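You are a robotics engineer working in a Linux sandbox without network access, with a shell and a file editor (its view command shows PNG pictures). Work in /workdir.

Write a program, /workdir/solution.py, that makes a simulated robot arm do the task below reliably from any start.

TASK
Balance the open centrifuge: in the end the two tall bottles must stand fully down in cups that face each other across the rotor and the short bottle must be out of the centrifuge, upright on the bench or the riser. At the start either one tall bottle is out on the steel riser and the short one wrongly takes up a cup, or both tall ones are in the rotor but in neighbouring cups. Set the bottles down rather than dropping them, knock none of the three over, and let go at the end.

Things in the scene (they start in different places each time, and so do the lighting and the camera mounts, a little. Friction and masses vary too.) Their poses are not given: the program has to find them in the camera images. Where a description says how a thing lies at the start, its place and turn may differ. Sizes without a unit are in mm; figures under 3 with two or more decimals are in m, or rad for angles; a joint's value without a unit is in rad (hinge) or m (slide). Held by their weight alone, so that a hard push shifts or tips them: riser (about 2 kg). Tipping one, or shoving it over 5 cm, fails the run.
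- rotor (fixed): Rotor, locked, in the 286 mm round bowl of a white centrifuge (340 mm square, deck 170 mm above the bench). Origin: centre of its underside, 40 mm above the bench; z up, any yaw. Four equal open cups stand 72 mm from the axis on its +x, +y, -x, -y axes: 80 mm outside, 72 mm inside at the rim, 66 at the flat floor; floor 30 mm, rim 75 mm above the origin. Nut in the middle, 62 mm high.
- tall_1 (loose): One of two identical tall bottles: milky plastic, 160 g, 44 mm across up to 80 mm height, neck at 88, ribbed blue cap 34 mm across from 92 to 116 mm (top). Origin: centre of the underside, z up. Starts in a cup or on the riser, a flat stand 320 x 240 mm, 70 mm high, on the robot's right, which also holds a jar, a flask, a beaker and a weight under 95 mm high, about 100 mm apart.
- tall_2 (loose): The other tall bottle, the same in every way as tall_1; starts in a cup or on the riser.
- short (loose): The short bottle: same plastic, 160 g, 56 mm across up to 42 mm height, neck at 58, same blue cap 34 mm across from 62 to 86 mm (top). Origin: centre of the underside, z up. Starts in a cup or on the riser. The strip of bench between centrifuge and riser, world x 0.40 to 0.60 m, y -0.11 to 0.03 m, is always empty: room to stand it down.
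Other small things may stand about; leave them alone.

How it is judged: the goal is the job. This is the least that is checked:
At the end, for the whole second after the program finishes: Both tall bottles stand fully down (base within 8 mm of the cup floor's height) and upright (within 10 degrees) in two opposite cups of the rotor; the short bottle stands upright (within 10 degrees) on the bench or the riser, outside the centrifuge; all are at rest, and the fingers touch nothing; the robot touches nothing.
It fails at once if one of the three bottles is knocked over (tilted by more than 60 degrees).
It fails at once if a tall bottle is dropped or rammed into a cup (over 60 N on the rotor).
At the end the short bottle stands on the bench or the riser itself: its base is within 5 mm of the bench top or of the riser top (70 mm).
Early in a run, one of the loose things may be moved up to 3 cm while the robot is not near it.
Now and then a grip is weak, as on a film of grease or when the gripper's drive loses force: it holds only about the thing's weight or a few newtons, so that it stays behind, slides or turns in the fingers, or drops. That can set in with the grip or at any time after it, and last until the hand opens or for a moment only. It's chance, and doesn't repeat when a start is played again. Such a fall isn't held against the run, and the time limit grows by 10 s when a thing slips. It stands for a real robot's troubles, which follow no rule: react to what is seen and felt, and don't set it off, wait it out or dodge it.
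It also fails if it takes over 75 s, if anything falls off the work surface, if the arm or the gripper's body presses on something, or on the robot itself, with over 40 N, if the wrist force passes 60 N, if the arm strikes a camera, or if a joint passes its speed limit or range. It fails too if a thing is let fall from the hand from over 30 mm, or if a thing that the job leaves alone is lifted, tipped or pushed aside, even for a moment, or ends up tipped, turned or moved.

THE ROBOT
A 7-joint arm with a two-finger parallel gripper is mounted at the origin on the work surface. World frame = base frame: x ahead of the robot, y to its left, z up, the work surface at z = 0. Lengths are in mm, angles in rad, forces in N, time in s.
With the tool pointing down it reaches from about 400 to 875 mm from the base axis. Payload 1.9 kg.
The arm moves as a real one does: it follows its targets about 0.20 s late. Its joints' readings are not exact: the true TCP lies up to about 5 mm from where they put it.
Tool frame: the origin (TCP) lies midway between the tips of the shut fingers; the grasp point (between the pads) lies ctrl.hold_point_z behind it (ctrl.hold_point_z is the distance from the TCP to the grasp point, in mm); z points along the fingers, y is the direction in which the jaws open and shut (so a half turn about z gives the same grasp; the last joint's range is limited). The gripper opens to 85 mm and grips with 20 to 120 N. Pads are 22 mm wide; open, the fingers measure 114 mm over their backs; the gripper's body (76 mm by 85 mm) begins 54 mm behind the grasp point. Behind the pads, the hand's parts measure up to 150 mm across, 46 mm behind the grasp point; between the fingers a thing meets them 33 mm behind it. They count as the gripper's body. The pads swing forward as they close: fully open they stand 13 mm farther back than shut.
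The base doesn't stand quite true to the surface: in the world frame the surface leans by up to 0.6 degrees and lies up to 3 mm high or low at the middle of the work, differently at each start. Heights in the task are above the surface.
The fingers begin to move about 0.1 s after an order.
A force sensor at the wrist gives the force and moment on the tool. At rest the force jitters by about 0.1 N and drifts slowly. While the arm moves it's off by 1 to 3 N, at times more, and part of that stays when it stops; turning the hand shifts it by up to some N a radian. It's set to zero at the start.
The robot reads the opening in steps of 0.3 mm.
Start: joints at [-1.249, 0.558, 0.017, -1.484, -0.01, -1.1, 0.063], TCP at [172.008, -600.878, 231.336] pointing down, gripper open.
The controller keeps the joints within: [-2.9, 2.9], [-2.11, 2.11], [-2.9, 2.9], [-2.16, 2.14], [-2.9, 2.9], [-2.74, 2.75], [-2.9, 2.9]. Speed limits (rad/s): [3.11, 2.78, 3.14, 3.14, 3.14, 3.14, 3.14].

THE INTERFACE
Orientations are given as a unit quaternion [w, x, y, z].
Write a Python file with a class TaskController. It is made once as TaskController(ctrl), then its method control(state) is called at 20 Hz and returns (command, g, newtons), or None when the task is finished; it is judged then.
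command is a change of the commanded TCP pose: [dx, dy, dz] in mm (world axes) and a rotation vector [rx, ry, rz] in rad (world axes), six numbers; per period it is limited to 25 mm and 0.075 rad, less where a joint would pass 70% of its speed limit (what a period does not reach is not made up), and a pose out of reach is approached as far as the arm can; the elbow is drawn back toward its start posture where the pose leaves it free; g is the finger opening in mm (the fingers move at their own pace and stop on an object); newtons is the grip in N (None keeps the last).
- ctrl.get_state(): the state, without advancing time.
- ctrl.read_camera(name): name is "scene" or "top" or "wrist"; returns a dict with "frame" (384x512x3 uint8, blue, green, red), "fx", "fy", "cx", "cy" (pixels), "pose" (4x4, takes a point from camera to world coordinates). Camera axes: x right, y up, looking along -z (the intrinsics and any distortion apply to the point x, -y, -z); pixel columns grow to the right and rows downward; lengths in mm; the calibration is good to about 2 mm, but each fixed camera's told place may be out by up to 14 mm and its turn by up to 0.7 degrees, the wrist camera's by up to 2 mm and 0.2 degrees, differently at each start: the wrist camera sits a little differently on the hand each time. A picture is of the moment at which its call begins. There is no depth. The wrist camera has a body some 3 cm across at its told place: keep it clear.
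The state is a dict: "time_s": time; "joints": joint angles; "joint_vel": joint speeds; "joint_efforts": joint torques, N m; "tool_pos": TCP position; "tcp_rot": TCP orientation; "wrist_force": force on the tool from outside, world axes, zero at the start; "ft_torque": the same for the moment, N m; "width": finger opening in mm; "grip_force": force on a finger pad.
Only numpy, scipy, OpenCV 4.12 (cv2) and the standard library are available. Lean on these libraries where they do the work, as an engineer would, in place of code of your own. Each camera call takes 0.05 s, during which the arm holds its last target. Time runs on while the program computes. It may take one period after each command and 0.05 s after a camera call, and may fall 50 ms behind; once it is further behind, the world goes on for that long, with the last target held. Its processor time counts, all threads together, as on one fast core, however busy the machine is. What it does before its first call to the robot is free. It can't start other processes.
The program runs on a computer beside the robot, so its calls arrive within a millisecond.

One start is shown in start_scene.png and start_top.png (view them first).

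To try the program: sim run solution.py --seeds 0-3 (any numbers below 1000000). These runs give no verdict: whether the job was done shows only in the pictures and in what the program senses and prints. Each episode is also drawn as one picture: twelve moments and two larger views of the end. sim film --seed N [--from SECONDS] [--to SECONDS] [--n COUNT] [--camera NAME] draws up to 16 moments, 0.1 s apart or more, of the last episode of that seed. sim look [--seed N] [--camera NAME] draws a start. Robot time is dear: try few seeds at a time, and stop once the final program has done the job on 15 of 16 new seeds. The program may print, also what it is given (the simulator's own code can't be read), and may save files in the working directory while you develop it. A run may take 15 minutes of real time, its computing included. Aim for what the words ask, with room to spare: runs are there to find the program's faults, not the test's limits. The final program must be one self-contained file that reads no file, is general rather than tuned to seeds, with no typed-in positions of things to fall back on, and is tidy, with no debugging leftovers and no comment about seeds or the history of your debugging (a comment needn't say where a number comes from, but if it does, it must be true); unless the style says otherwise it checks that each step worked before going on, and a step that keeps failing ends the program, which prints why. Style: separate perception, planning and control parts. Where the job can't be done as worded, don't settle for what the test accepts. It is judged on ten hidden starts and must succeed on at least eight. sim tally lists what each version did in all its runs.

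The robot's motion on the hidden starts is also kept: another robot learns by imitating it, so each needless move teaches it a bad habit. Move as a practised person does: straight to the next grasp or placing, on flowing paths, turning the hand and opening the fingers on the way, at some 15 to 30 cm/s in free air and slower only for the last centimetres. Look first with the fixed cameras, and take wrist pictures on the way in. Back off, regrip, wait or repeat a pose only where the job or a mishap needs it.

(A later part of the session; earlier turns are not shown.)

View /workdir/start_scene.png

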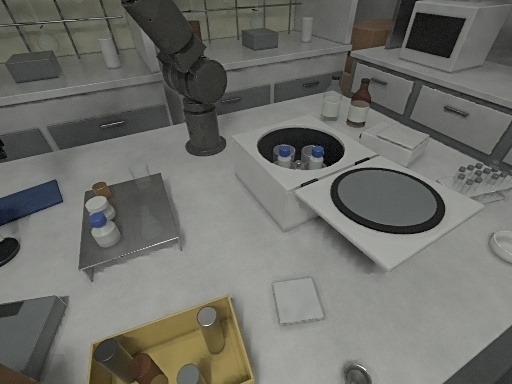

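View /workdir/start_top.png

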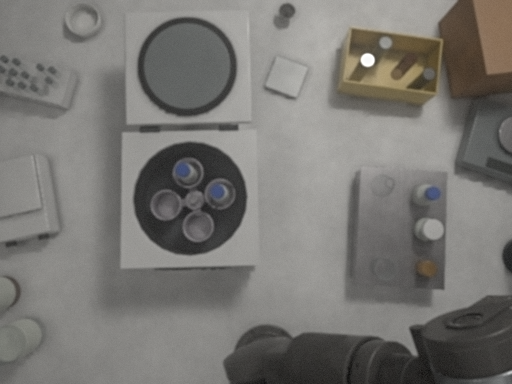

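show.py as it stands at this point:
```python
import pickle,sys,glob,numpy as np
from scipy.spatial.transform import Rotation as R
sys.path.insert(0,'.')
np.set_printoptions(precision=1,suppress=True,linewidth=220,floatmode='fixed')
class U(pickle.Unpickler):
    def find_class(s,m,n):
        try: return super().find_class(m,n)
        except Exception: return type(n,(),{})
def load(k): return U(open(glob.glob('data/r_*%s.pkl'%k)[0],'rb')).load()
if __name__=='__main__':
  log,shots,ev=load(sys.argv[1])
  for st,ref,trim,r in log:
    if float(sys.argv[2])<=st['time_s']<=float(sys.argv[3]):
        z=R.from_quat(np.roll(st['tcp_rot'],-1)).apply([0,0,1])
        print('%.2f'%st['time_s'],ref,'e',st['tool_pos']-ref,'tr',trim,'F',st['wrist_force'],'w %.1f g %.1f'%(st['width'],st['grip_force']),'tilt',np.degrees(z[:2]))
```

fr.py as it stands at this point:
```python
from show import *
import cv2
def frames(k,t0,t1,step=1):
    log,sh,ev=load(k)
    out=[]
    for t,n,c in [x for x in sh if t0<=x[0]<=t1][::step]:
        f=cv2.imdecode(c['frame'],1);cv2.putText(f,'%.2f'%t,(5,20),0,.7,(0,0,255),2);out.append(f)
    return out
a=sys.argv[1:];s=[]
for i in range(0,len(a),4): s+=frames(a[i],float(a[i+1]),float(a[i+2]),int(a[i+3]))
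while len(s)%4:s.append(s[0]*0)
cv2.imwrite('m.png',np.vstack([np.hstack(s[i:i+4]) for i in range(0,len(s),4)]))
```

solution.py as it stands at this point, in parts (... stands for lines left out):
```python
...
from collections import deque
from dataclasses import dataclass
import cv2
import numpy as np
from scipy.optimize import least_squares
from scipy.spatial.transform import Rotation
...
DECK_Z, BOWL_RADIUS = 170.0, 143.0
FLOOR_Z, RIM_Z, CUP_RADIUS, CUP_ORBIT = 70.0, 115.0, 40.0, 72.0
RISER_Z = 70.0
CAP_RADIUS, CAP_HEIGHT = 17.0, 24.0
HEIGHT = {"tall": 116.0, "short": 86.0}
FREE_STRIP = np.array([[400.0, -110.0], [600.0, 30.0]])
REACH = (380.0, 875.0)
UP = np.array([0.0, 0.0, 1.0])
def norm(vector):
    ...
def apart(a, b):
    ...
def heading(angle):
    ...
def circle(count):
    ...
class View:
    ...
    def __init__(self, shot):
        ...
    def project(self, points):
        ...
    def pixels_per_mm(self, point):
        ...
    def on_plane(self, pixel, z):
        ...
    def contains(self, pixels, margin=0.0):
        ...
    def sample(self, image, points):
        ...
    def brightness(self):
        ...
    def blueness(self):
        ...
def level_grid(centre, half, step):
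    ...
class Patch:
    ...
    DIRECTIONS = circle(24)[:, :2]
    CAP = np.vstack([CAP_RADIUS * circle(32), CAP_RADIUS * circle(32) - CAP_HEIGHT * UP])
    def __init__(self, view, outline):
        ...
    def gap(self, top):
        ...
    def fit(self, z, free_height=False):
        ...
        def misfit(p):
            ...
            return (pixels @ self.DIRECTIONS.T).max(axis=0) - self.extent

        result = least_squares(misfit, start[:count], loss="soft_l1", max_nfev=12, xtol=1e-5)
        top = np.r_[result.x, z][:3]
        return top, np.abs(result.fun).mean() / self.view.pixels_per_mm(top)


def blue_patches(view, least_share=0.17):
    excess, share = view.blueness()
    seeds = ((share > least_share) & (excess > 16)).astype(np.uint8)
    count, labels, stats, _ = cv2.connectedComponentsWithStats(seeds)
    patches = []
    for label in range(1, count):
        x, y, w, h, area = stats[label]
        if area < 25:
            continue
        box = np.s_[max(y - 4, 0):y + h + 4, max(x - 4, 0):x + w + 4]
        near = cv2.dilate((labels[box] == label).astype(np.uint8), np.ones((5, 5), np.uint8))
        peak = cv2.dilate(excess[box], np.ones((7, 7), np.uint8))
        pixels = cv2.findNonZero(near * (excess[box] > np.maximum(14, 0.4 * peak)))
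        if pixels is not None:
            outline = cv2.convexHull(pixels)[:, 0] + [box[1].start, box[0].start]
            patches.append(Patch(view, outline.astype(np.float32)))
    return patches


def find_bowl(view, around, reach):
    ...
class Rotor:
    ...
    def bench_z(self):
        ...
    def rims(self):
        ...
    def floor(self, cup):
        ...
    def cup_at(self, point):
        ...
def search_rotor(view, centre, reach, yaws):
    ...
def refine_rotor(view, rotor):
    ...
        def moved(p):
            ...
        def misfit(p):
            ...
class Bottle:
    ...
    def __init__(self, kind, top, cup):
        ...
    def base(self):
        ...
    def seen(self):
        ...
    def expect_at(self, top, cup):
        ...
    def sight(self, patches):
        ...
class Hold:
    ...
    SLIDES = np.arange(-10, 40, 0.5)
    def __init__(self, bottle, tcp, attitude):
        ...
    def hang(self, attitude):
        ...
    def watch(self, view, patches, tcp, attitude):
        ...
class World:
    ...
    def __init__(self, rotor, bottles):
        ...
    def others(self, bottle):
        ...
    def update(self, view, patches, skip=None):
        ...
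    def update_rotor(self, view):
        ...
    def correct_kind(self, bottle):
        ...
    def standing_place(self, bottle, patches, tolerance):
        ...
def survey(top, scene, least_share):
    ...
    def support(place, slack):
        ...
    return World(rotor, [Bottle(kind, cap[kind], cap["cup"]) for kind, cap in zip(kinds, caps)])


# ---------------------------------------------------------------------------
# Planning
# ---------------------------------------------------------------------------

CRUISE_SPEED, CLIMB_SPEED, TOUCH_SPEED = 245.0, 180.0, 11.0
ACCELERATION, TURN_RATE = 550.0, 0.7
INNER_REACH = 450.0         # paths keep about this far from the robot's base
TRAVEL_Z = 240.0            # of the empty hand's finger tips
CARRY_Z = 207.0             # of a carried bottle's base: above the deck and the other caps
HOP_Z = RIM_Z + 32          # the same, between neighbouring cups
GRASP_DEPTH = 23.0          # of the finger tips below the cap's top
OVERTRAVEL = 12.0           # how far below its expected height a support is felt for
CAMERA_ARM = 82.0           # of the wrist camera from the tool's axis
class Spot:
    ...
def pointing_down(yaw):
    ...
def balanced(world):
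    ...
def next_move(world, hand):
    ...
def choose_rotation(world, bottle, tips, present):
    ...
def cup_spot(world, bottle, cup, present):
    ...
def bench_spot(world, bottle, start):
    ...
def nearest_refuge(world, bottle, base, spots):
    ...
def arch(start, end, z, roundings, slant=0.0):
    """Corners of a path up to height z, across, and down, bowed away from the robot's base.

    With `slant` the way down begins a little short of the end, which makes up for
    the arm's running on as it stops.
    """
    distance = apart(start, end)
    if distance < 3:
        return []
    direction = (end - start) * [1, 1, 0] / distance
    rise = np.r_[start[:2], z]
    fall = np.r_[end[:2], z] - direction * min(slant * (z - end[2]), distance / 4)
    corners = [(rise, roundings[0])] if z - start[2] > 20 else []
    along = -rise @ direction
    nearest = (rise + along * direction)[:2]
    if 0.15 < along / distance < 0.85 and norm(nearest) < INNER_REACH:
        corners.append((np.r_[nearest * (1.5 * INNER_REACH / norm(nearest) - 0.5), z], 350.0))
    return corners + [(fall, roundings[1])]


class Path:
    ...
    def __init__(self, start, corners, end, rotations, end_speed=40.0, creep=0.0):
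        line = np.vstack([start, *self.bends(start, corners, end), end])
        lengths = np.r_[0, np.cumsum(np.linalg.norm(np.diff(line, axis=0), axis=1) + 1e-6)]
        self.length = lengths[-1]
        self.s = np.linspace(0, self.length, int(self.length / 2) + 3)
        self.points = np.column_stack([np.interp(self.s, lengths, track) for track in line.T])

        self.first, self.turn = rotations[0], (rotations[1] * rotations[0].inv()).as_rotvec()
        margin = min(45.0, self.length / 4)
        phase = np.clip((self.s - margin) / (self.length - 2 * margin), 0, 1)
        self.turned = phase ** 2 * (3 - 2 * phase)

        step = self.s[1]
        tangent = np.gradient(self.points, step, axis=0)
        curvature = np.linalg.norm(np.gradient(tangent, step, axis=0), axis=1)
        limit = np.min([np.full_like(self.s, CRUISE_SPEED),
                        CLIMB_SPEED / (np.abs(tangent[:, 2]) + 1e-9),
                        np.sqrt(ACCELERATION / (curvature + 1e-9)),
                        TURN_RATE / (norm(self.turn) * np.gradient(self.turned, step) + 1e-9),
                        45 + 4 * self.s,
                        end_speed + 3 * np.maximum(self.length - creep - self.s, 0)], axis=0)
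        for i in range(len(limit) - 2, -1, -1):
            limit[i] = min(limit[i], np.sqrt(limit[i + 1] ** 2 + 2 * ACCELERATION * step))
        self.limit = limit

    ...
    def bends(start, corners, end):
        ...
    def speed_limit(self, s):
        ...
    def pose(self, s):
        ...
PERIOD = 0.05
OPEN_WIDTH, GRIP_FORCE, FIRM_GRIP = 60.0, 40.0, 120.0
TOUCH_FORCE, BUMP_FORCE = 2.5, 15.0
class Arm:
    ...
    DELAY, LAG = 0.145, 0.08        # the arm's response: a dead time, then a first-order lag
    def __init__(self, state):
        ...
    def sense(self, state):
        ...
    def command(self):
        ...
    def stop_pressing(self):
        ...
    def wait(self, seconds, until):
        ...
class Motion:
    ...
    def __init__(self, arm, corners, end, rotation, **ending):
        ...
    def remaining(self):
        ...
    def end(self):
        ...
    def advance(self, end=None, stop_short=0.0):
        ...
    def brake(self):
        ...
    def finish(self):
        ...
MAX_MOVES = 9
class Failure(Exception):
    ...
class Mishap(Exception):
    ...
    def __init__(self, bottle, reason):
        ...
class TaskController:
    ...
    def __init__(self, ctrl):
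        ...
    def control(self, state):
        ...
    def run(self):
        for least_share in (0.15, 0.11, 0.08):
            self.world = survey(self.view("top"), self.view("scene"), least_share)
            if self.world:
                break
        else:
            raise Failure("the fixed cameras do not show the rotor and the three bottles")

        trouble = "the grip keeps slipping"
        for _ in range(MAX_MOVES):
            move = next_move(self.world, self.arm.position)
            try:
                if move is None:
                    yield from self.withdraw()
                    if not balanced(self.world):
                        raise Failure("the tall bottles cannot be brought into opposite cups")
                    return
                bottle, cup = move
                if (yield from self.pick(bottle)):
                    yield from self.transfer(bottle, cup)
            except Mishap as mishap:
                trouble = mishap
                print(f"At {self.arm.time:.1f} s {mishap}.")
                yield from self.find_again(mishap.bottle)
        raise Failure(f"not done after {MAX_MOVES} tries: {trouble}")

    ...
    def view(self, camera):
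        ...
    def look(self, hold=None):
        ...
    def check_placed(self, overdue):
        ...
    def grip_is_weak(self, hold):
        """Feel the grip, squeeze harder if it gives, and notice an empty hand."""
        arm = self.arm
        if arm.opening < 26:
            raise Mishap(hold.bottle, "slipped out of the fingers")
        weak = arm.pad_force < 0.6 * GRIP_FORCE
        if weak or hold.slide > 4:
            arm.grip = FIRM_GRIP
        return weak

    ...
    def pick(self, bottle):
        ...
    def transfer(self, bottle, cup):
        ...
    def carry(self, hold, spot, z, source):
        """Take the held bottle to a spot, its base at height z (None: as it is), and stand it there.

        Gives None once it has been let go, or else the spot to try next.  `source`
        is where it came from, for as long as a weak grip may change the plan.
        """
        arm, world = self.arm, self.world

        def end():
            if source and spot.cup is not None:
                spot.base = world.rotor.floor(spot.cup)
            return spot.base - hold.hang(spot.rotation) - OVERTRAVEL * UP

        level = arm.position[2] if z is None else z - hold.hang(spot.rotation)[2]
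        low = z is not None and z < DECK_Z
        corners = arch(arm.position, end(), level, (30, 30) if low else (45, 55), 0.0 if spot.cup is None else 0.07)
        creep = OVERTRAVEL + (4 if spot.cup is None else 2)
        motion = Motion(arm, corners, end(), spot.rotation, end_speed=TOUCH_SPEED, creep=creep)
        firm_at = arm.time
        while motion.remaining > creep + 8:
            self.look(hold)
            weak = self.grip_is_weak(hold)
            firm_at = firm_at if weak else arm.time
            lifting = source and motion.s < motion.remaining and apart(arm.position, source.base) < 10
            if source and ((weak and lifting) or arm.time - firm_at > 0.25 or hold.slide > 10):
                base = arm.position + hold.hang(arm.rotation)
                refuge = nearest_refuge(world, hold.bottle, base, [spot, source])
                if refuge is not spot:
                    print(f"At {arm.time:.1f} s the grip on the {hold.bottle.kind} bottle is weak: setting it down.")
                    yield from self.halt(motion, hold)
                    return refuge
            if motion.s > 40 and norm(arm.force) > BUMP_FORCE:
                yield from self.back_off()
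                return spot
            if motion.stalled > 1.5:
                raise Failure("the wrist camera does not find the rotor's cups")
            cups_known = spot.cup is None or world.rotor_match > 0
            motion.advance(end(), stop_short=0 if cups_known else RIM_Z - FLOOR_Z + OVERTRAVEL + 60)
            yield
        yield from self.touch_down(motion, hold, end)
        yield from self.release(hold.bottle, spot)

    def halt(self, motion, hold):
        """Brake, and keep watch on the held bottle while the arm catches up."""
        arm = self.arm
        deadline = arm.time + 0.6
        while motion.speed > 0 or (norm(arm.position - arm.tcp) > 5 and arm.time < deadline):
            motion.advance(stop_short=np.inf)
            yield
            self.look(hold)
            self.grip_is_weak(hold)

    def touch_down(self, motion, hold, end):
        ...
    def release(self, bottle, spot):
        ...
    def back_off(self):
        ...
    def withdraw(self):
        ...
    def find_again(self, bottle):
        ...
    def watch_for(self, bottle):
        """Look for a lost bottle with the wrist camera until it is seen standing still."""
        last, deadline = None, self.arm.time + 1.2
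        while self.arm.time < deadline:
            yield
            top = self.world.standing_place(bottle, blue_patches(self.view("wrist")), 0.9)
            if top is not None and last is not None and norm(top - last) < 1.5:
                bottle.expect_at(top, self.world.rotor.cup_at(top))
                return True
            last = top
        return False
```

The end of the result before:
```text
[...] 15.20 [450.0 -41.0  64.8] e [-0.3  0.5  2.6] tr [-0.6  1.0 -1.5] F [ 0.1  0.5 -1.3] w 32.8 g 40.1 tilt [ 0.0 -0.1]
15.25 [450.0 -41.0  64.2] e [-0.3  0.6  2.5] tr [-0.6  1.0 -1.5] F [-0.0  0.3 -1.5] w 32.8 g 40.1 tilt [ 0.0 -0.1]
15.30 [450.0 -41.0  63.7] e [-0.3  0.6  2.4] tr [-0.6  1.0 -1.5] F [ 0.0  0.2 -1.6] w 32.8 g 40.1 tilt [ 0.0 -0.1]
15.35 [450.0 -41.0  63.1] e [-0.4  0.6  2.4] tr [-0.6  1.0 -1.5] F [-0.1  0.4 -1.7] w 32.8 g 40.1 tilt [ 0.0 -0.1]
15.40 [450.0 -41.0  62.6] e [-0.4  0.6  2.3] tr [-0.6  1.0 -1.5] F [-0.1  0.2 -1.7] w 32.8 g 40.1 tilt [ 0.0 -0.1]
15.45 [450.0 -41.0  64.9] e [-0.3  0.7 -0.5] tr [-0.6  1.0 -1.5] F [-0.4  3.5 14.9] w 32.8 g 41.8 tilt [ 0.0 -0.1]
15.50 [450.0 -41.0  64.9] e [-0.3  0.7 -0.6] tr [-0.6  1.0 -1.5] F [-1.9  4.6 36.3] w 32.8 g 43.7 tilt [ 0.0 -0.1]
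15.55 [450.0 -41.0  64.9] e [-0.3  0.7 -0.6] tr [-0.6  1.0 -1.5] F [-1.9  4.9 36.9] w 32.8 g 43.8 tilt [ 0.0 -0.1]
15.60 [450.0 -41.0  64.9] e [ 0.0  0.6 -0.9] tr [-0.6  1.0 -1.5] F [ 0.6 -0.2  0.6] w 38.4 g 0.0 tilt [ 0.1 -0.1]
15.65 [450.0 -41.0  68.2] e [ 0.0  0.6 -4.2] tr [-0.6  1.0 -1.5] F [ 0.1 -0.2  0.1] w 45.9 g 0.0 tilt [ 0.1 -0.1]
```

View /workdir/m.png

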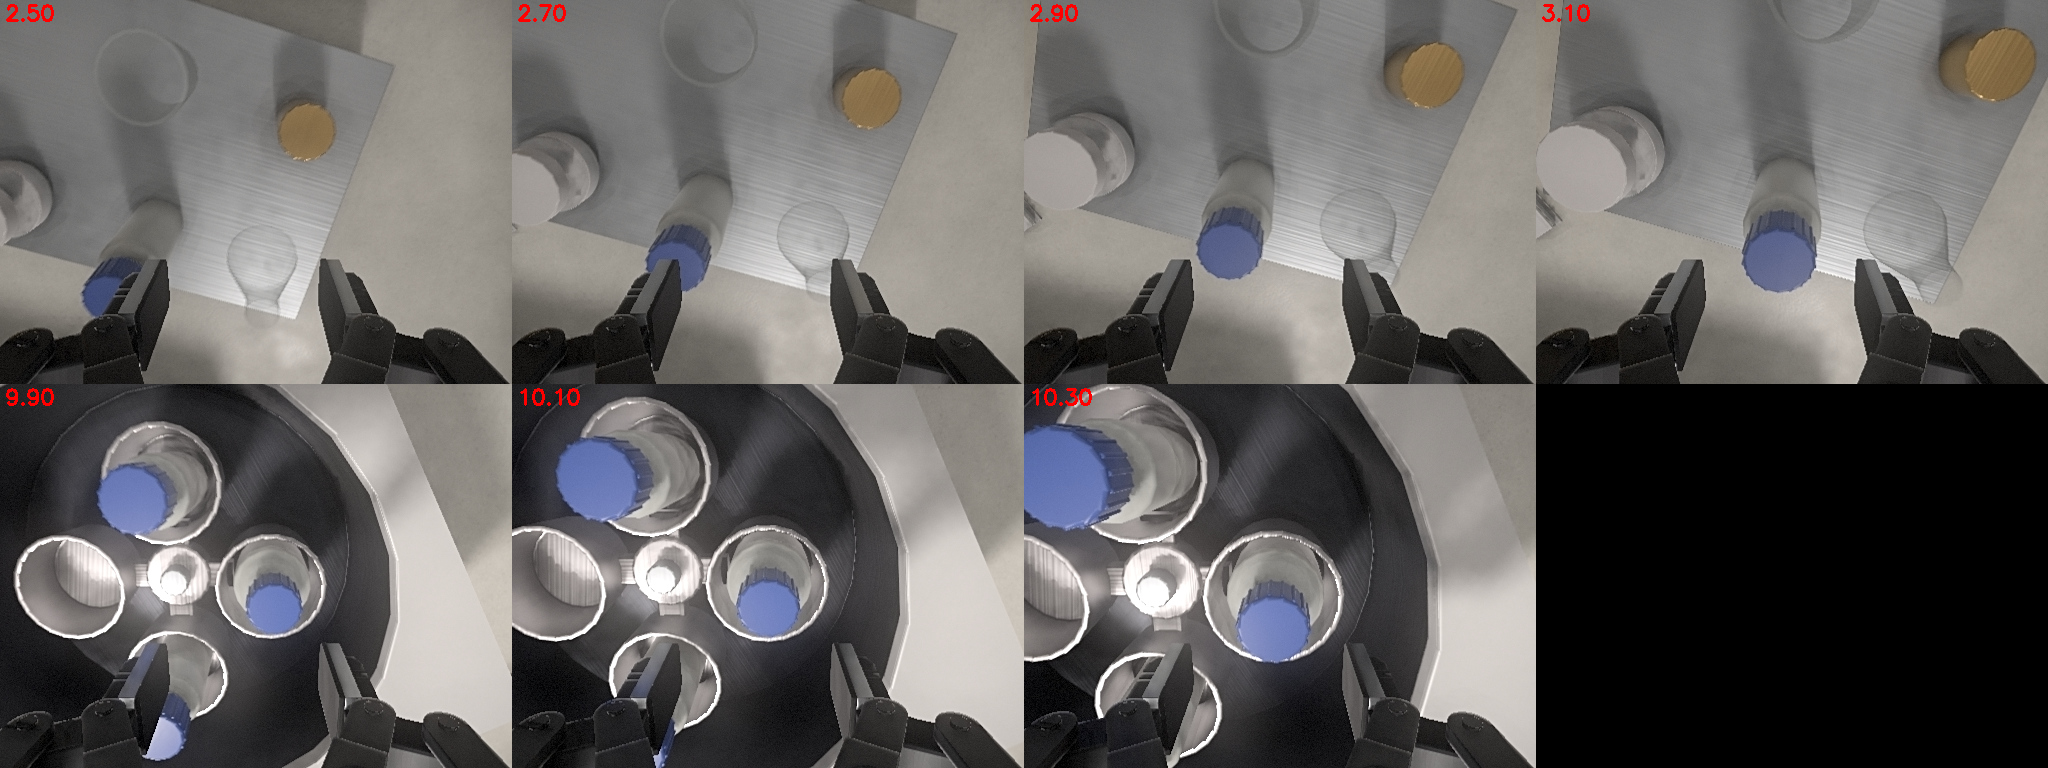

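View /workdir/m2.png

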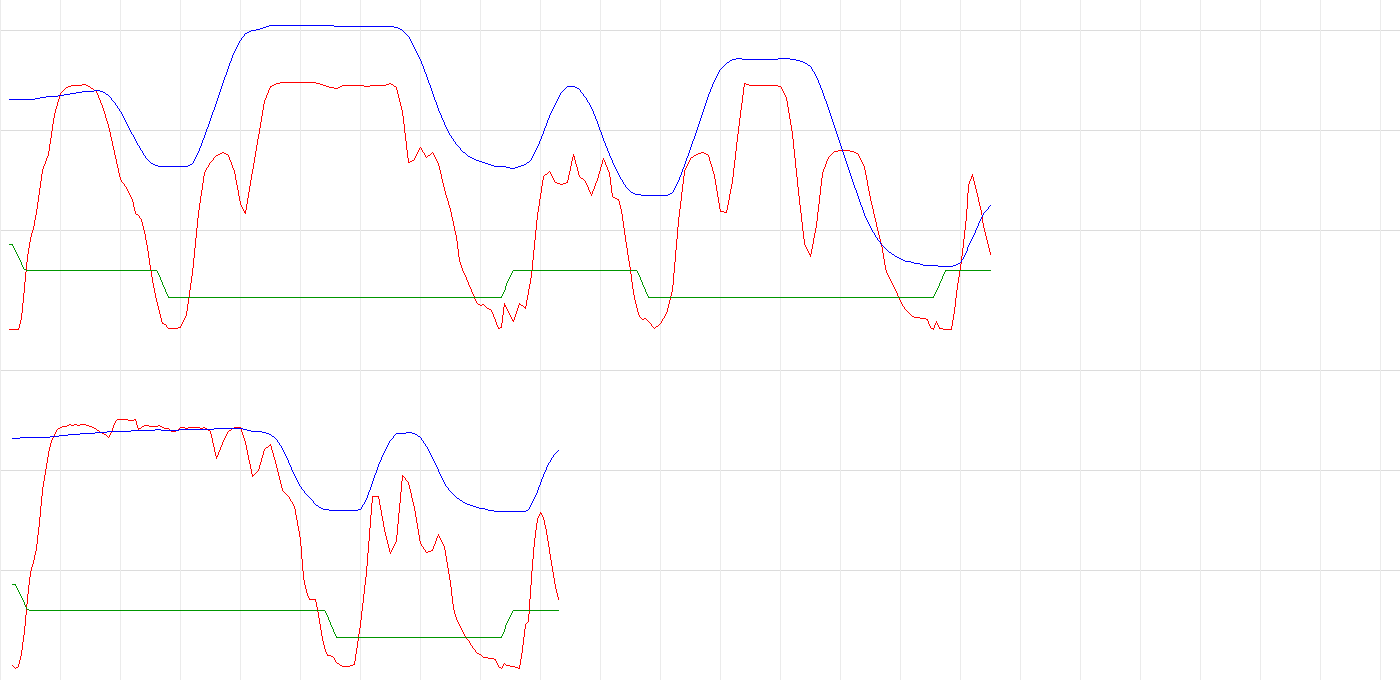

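```bash
cd /workdir; cat > t5.py <<'E'
from show import *
import cv2
from solution import *
V=[]
for f in sorted(glob.glob('data/r_*')):
    sh=U(open(f,'rb')).load()[1]
    V.append([View(dict(c,frame=cv2.imdecode(c['frame'],1))) for t,n,c in sh if n=='wrist'][::2])
V.append([View(sh) for f in glob.glob('data/f_*') for st,sh in pickle.load(open(f,'rb'))[3]])
for th in(.17,.14,.11,.08):
    o=[]
    for vs in V:
        E=[];n=0
        for v in vs:
            for p in blue_patches(v,th):
                n+=1
                if p.whole and cv2.contourArea(p.outline)>1000:
                    t,e=p.fit(170,True)
                    if t[2]<v.origin[2]-140:E.append(e)
        o.append('%d %.2f %.2f|'%(n,np.median(E),np.percentile(E,75)))
    print(th,*o)
E
python3 t5.py
```

```text
0.17 30 0.33 0.34| 106 0.46 0.87| 96 0.67 1.30| 109 0.34 0.38| 74 0.31 0.40|
0.14 30 0.33 0.34| 106 0.39 0.88| 91 0.46 0.98| 109 0.33 0.38| 71 0.31 0.37|
0.11 30 0.33 0.34| 106 0.39 0.88| 91 0.46 0.98| 109 0.33 0.38| 71 0.31 0.37|
0.08 30 0.33 0.34| 106 0.39 0.88| 91 0.46 0.98| 109 0.33 0.38| 71 0.31 0.37|
```

```bash
cd /workdir; python3 - <<'E'
s=open('solution.py').read()
def rep(a,b):
    global s
    assert s.count(a)==1,a
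    s=s.replace(a,b)
rep("least_share=0.17","least_share=0.12")
rep("(0.15, 0.11, 0.08)","(0.12, 0.08, 0.17)")
rep('self.view("wrist")), 0.9)','self.view("wrist")), 1.1)')
rep("245.0, 180.0, 11.0","245.0, 180.0, 8.0")
rep("end_speed + 3 * np","end_speed + 3.3 * np")
rep("creep = OVERTRAVEL + (4 if spot.cup is None else 2)","creep = OVERTRAVEL + (4 if spot.cup is None else 2)")
rep("norm(nearest) < INNER_REACH:","norm(nearest) < INNER_REACH - 15:")
rep("- 0.5), z], 350.0))","- 0.5), z], distance / 3))")
rep("0.6 * GRIP_FORCE","0.65 * GRIP_FORCE")
rep("""            self.grip_is_weak(hold)
            motion.advance(end())
""","""            if not self.grip_is_weak(hold):
                arm.grip = GRIP_FORCE
            motion.advance(end())
""")
open('solution.py','w').write(s)
E
cat > fA.py <<'E'

def FAULT(s,st):
    t=s.t
    if t.hold is not None and t.n==1 and st['tool_pos'][1]>-120 : s.f=1
    if getattr(s,'f',0)==1:
        if st['width']>40: s.f=2
        else: st=dict(st,grip_force=10.)
    if t.hold is not None and t.hold.bottle.kind=='short' and getattr(s,'g',0)==0 and st['tool_pos'][2]>200: s.g=1
    if getattr(s,'g',0)==1:
        if st['width']>40: s.g=2
        else: st=dict(st,grip_force=10.)
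    return st
E
cat > fB.py <<'E'

_sv=survey
def survey(*a):
    w=_sv(*a);b=w.bottles
    b[0].kind,b[1].kind=b[1].kind,b[0].kind
    for x in b[:2]: x.expect_at(np.r_[x.top[:2],70+HEIGHT[x.kind]],x.cup)
    return w
def FAULT(s,st):
    t=s.t
    if t.hold is not None and t.n==1 and st['tool_pos'][2]>166: st=dict(st,width=10.)
    return st
E
cat > fC.py <<'E'

def FAULT(s,st):
    t=s.t
    if t.hold is not None and t.n==1 and st['tool_pos'][1]>-70: st=dict(st,width=10.)
    return st
E
for x in A:11 B:14 C:9; do cat solution.py f${x%:*}.py wrap.py > dev${x%:*}.py; sim run dev${x%:*}.py --seeds ${x#*:} | awk '!/  weak/ || (n++%8==0)'; done
```

```text
seed 11: ran (31.55 s, 0.15 s of it while the program computed)
  peaks (forces smoothed over 0.04 s; joint_speed as a share of its limit): {'wrist_N': 23.49, 'joint_speed': 0.26}
  printed:
    0.00 pick tall [ 510.7 -228.3  186. ] None
    3.45  gripped True [-0.  -2.   1.5] top [ 521.3 -228.7  184.2] n 7 wt 0.77 q7 1.0
    3.65   weak 0.0 [ 520.9 -230.   162.5] 33.4 13.4
    At 3.7 s the grip on the tall bottle is weak: setting it down.
    4.20   weak 5.5 [ 521.  -228.5  173. ] 33.7 6.3
    4.60   weak 5.5 [ 521.1 -229.   173.2] 33.4 6.7
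    5.00   weak 5.5 [ 521.9 -229.8  167.9] 33.7 6.4
    5.40   weak 5.5 [ 522.3 -230.4  164.8] 33.7 6.4
    5.80   weak 5.5 [ 522.7 -231.   161.8] 33.7 6.4
    6.15  touch [ 2.1 -0.5 -8.8] [-0.4 -0.1  1.1] slide 5.5
    6.35 pick tall [ 520.9 -229.7  184.2] None
    6.85  gripped True [ 2.4 -1.3  1.4] top [ 520.9 -226.4  183.5] n 2 wt 1.00 q7 0.9
    At 7.2 s the grip on the tall bottle is weak: setting it down.
    7.25   weak 0.0 [ 515.5 -224.8  172.9] 33.4 14.3
    7.90   weak 0.0 [ 523.5 -228.   182.4] 33.4 14.3
    8.30   weak 0.0 [ 524.2 -228.3  168.5] 33.4 14.2
    8.70   weak 0.0 [ 523.5 -228.   164.1] 33.4 14.2
    8.95  touch [-0.  -0.   0.1] [-0.6  0.   1.8] slide 0.0
    9.15 pick tall [ 523.1 -226.2  183.5] None
    9.70  gripped True [ 0.1 -0.3  0.7] top [ 522.2 -225.4  182.9] n 2 wt 1.00 q7 0.9
    At 10.7 s the grip on the tall bottle is weak: setting it down.
    10.90   weak -0.5 [ 521.1 -216.7  287. ] 33.4 15.4
    11.65   weak 0.5 [ 527.3 -224.3  236.1] 33.4 15.4
    12.30   weak 0.5 [ 523.  -226.2  173.8] 33.4 15.3
    12.70   weak 0.5 [ 522.2 -226.6  165.6] 33.4 15.3
    13.10   weak 0.5 [ 521.9 -226.9  162.1] 33.4 15.3
    13.25  touch [-0.3 -1.4 -0.3] [-0.7  0.6  2. ] slide 0.5
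    13.45 pick tall [ 522.  -225.5  182.9] None
    13.95  gripped True [0.8 0.1 0.7] top [ 520.9 -226.1  182.5] n 2 wt 1.00 q7 0.9
    17.55  rim [ 3.8  4.1 38.5] match 0.82
    18.40  touch [ 0.7 -2.3  2.3] [-0.9 -1.7 12.4] slide 0.0
    18.60 pick short [508.6 126.2 156. ] 3
    20.95  gripped True [ 0.9 -1.6  0.9] top [507.9 123.4 153.2] n 9 wt 1.00 q7 1.3
    At 21.8 s the grip on the short bottle is weak: setting it down.
    22.15   weak 0.5 [506.4 118.4 246. ] 30.4 10.0
    23.00   weak 0.5 [511.7 121.3 178.5] 30.4 10.0
    23.55   weak 1.0 [509.9 120.9 140.4] 30.4 10.0
    23.95   weak 1.0 [509.2 122.6 134.1] 30.4 10.0
    24.25  touch [ 0.2  0.6 -0.4] [-1.7  2.3 10.6] slide 1.0
    24.45 pick short [508.1 123.  153.2] 3
    25.00  gripped True [-0.3  0.   1. ] top [507.6 124.2 152.7] n 2 wt 1.00 q7 1.3
    29.05  touch [0.4 0.8 1.1] [-3.7  2.4 18. ] slide 1.0
    30.10 end [('short', None, array([510.5, -37.9,  -4.7])), ('tall', 2, array([-1.6,  0.6,  1. ])), ('tall', 0, array([-1.2,  0.6, -2.4]))]
    cpu max 0.035 q4min -1.91 file 368882630
seed 11 drawn, picture: /workdir/pics/film_40_11.png
1 run
seed 14: ran (11.72 s, 0.07 s of it while the program computed)
  peaks (forces smoothed over 0.04 s; joint_speed as a share of its limit): {'wrist_N': 15.74, 'joint_speed': 0.17}
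  printed:
    0.00 pick tall [ 393.2 -247.7  186. ] None
    3.10  gripped True [-0.5 -1.5  0.9] top [ 390.5 -256.4  185.1] n 4 wt 0.82 q7 0.8
    At 3.5 s the tall bottle slipped out of the fingers.
    Stopped at 10.3 s: the tall bottle is not found standing; it has probably fallen over.
    10.30 end [('tall', 0, array([-1.1,  4. ,  0. ])), ('short', 1, array([-2.4,  2.5,  0. ])), ('tall', None, array([ 390.5, -256.4,   69.1]))]
    cpu max 0.034 q4min -2.00 file 144645045
seed 14 drawn, picture: /workdir/pics/film_41_14.png
1 run
seed 9: ran (10.67 s, 0.07 s of it while the program computed)
  peaks (forces smoothed over 0.04 s; joint_speed as a share of its limit): {'wrist_N': 13.36, 'joint_speed': 0.15}
  printed:
    0.00 pick tall [ 563.1 -177.5  186. ] None
    3.75  gripped True [ 0.1 -2.1  1.8] top [ 546.6 -182.9  183.4] n 4 wt 0.83 q7 1.0
    At 5.5 s the tall bottle slipped out of the fingers.
    Stopped at 9.2 s: the tall bottle is not found standing; it has probably fallen over.
    9.25 end [('short', 2, array([2.8, 1. , 0. ])), ('tall', 1, array([5.3, 0.7, 0. ])), ('tall', None, array([ 546.6, -182.9,   67.4]))]
    cpu max 0.035 q4min -1.74 file 479244531
seed 9 drawn, picture: /workdir/pics/film_42_9.png
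1 run
```

View /workdir/pics/film_41_14.png

View /workdir/pics/film_42_9.png

```bash
cd /workdir; python3 fr.py 144645045 3.3 4.8 2 479244531 5.4 6.8 2; python3 show.py 144645045 3.1 4.2
```

View /workdir/m.png

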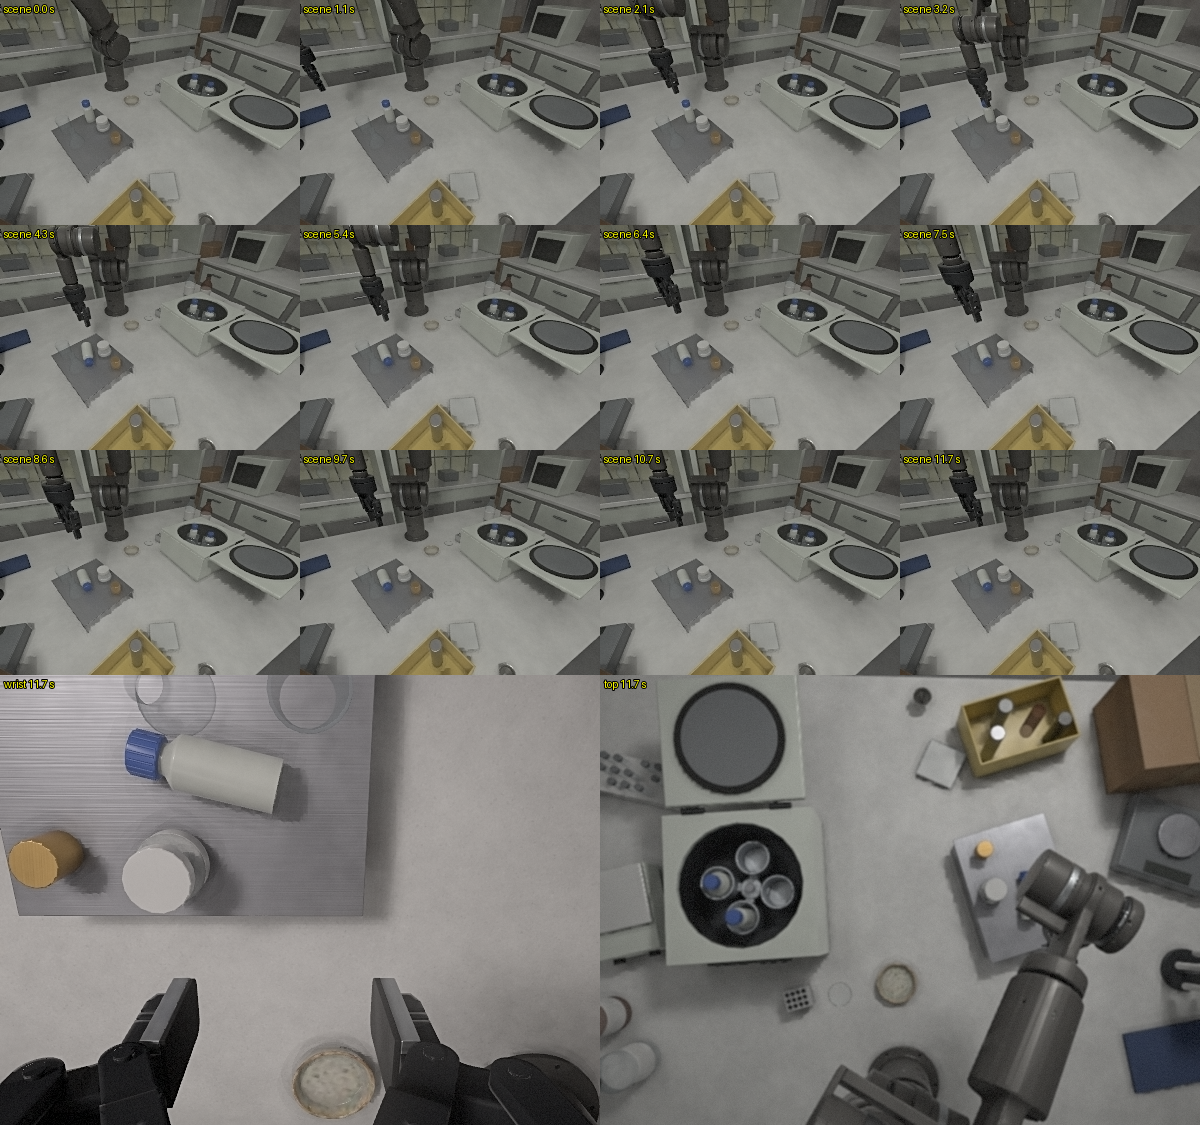

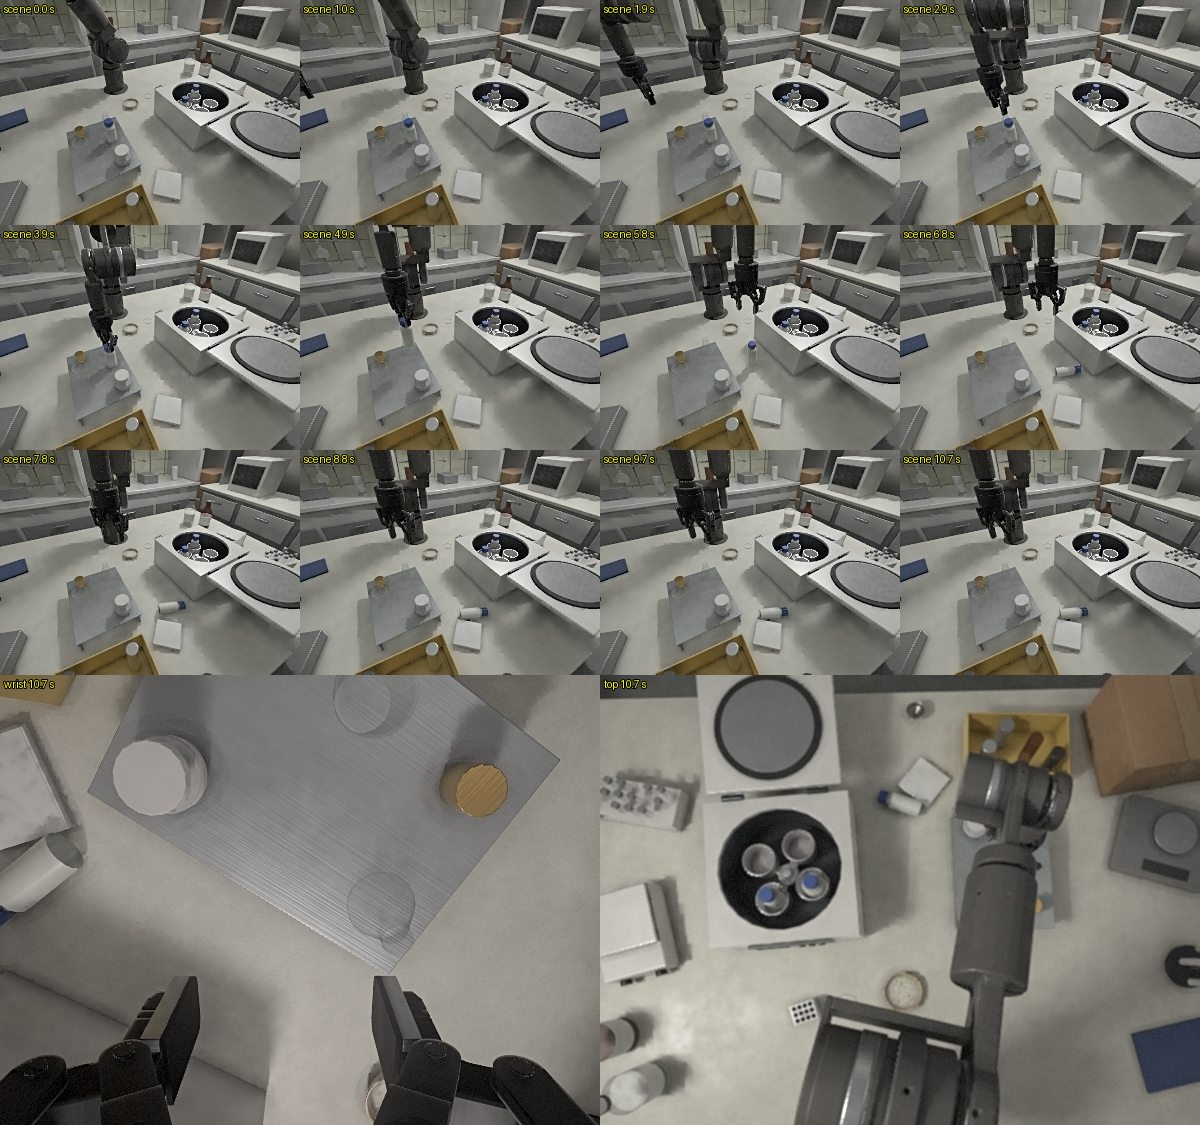

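```text
3.10 [ 390.5 -256.4  165.4] e [-0.5 -1.5 -2.3] tr [-0.2  0.1 -1.1] F [ 1.8  0.5 13.9] w 32.8 g 39.2 tilt [-0.0 -0.3]
3.20 [ 390.5 -256.4  172.2] e [-0.7 -1.6 -9.1] tr [-0.1  0.3 -1.2] F [ 2.4  2.7 14.1] w 32.8 g 38.8 tilt [-0.0 -0.4]
3.30 [ 390.5 -256.4  182.2] e [ -1.0  -1.5 -19.1] tr [-0.0  0.4 -1.2] F [2.4 0.8 9.3] w 32.8 g 38.8 tilt [-0.1 -0.4]
3.40 [ 390.5 -256.4  196.9] e [ -2.3  -0.8 -33.7] tr [ 0.2  0.4 -1.0] F [1.3 0.2 0.0] w 32.8 g 39.6 tilt [-0.2 -0.3]
3.50 [ 390.5 -256.4  196.9] e [ -6.0   1.8 -30.5] tr [ 0.2  0.4 -1.0] F [ 0.0  0.3 -2.0] w 32.8 g 39.8 tilt [-0.8  0.1]
3.60 [ 390.5 -256.4  196.9] e [ -3.8   1.2 -19.0] tr [ 0.3  0.3 -0.8] F [-0.9  0.5 -1.3] w 32.8 g 39.8 tilt [-0.6  0.1]
3.70 [ 390.5 -256.4  196.9] e [-0.8 -0.1 -6.5] tr [ 0.4  0.4 -0.7] F [-0.3  0.5  0.2] w 38.7 g 0.0 tilt [-0.1 -0.2]
3.80 [ 390.5 -256.4  196.9] e [ 0.1 -0.3 -1.2] tr [ 0.4  0.4 -0.7] F [0.5 0.1 0.4] w 53.3 g 0.0 tilt [ 0.1 -0.2]
3.90 [ 390.5 -256.4  196.9] e [ 0.0 -0.1 -0.3] tr [ 0.4  0.4 -0.7] F [0.0 0.6 0.2] w 59.9 g 0.0 tilt [ 0.1 -0.2]
4.00 [ 390.5 -256.4  196.9] e [ 0.2 -0.0  0.2] tr [ 0.3  0.4 -0.7] F [0.0 0.4 0.1] w 59.9 g 0.0 tilt [ 0.1 -0.1]
4.10 [ 390.5 -256.4  196.9] e [ 0.3 -0.0  0.5] tr [ 0.3  0.4 -0.8] F [-0.0  0.5  0.1] w 59.9 g 0.0 tilt [ 0.1 -0.1]
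4.20 [ 390.5 -256.4  196.9] e [ 0.4 -0.1  0.8] tr [ 0.3  0.4 -0.9] F [-0.1  0.3  0.1] w 59.9 g 0.0 tilt [ 0.1 -0.1]
```

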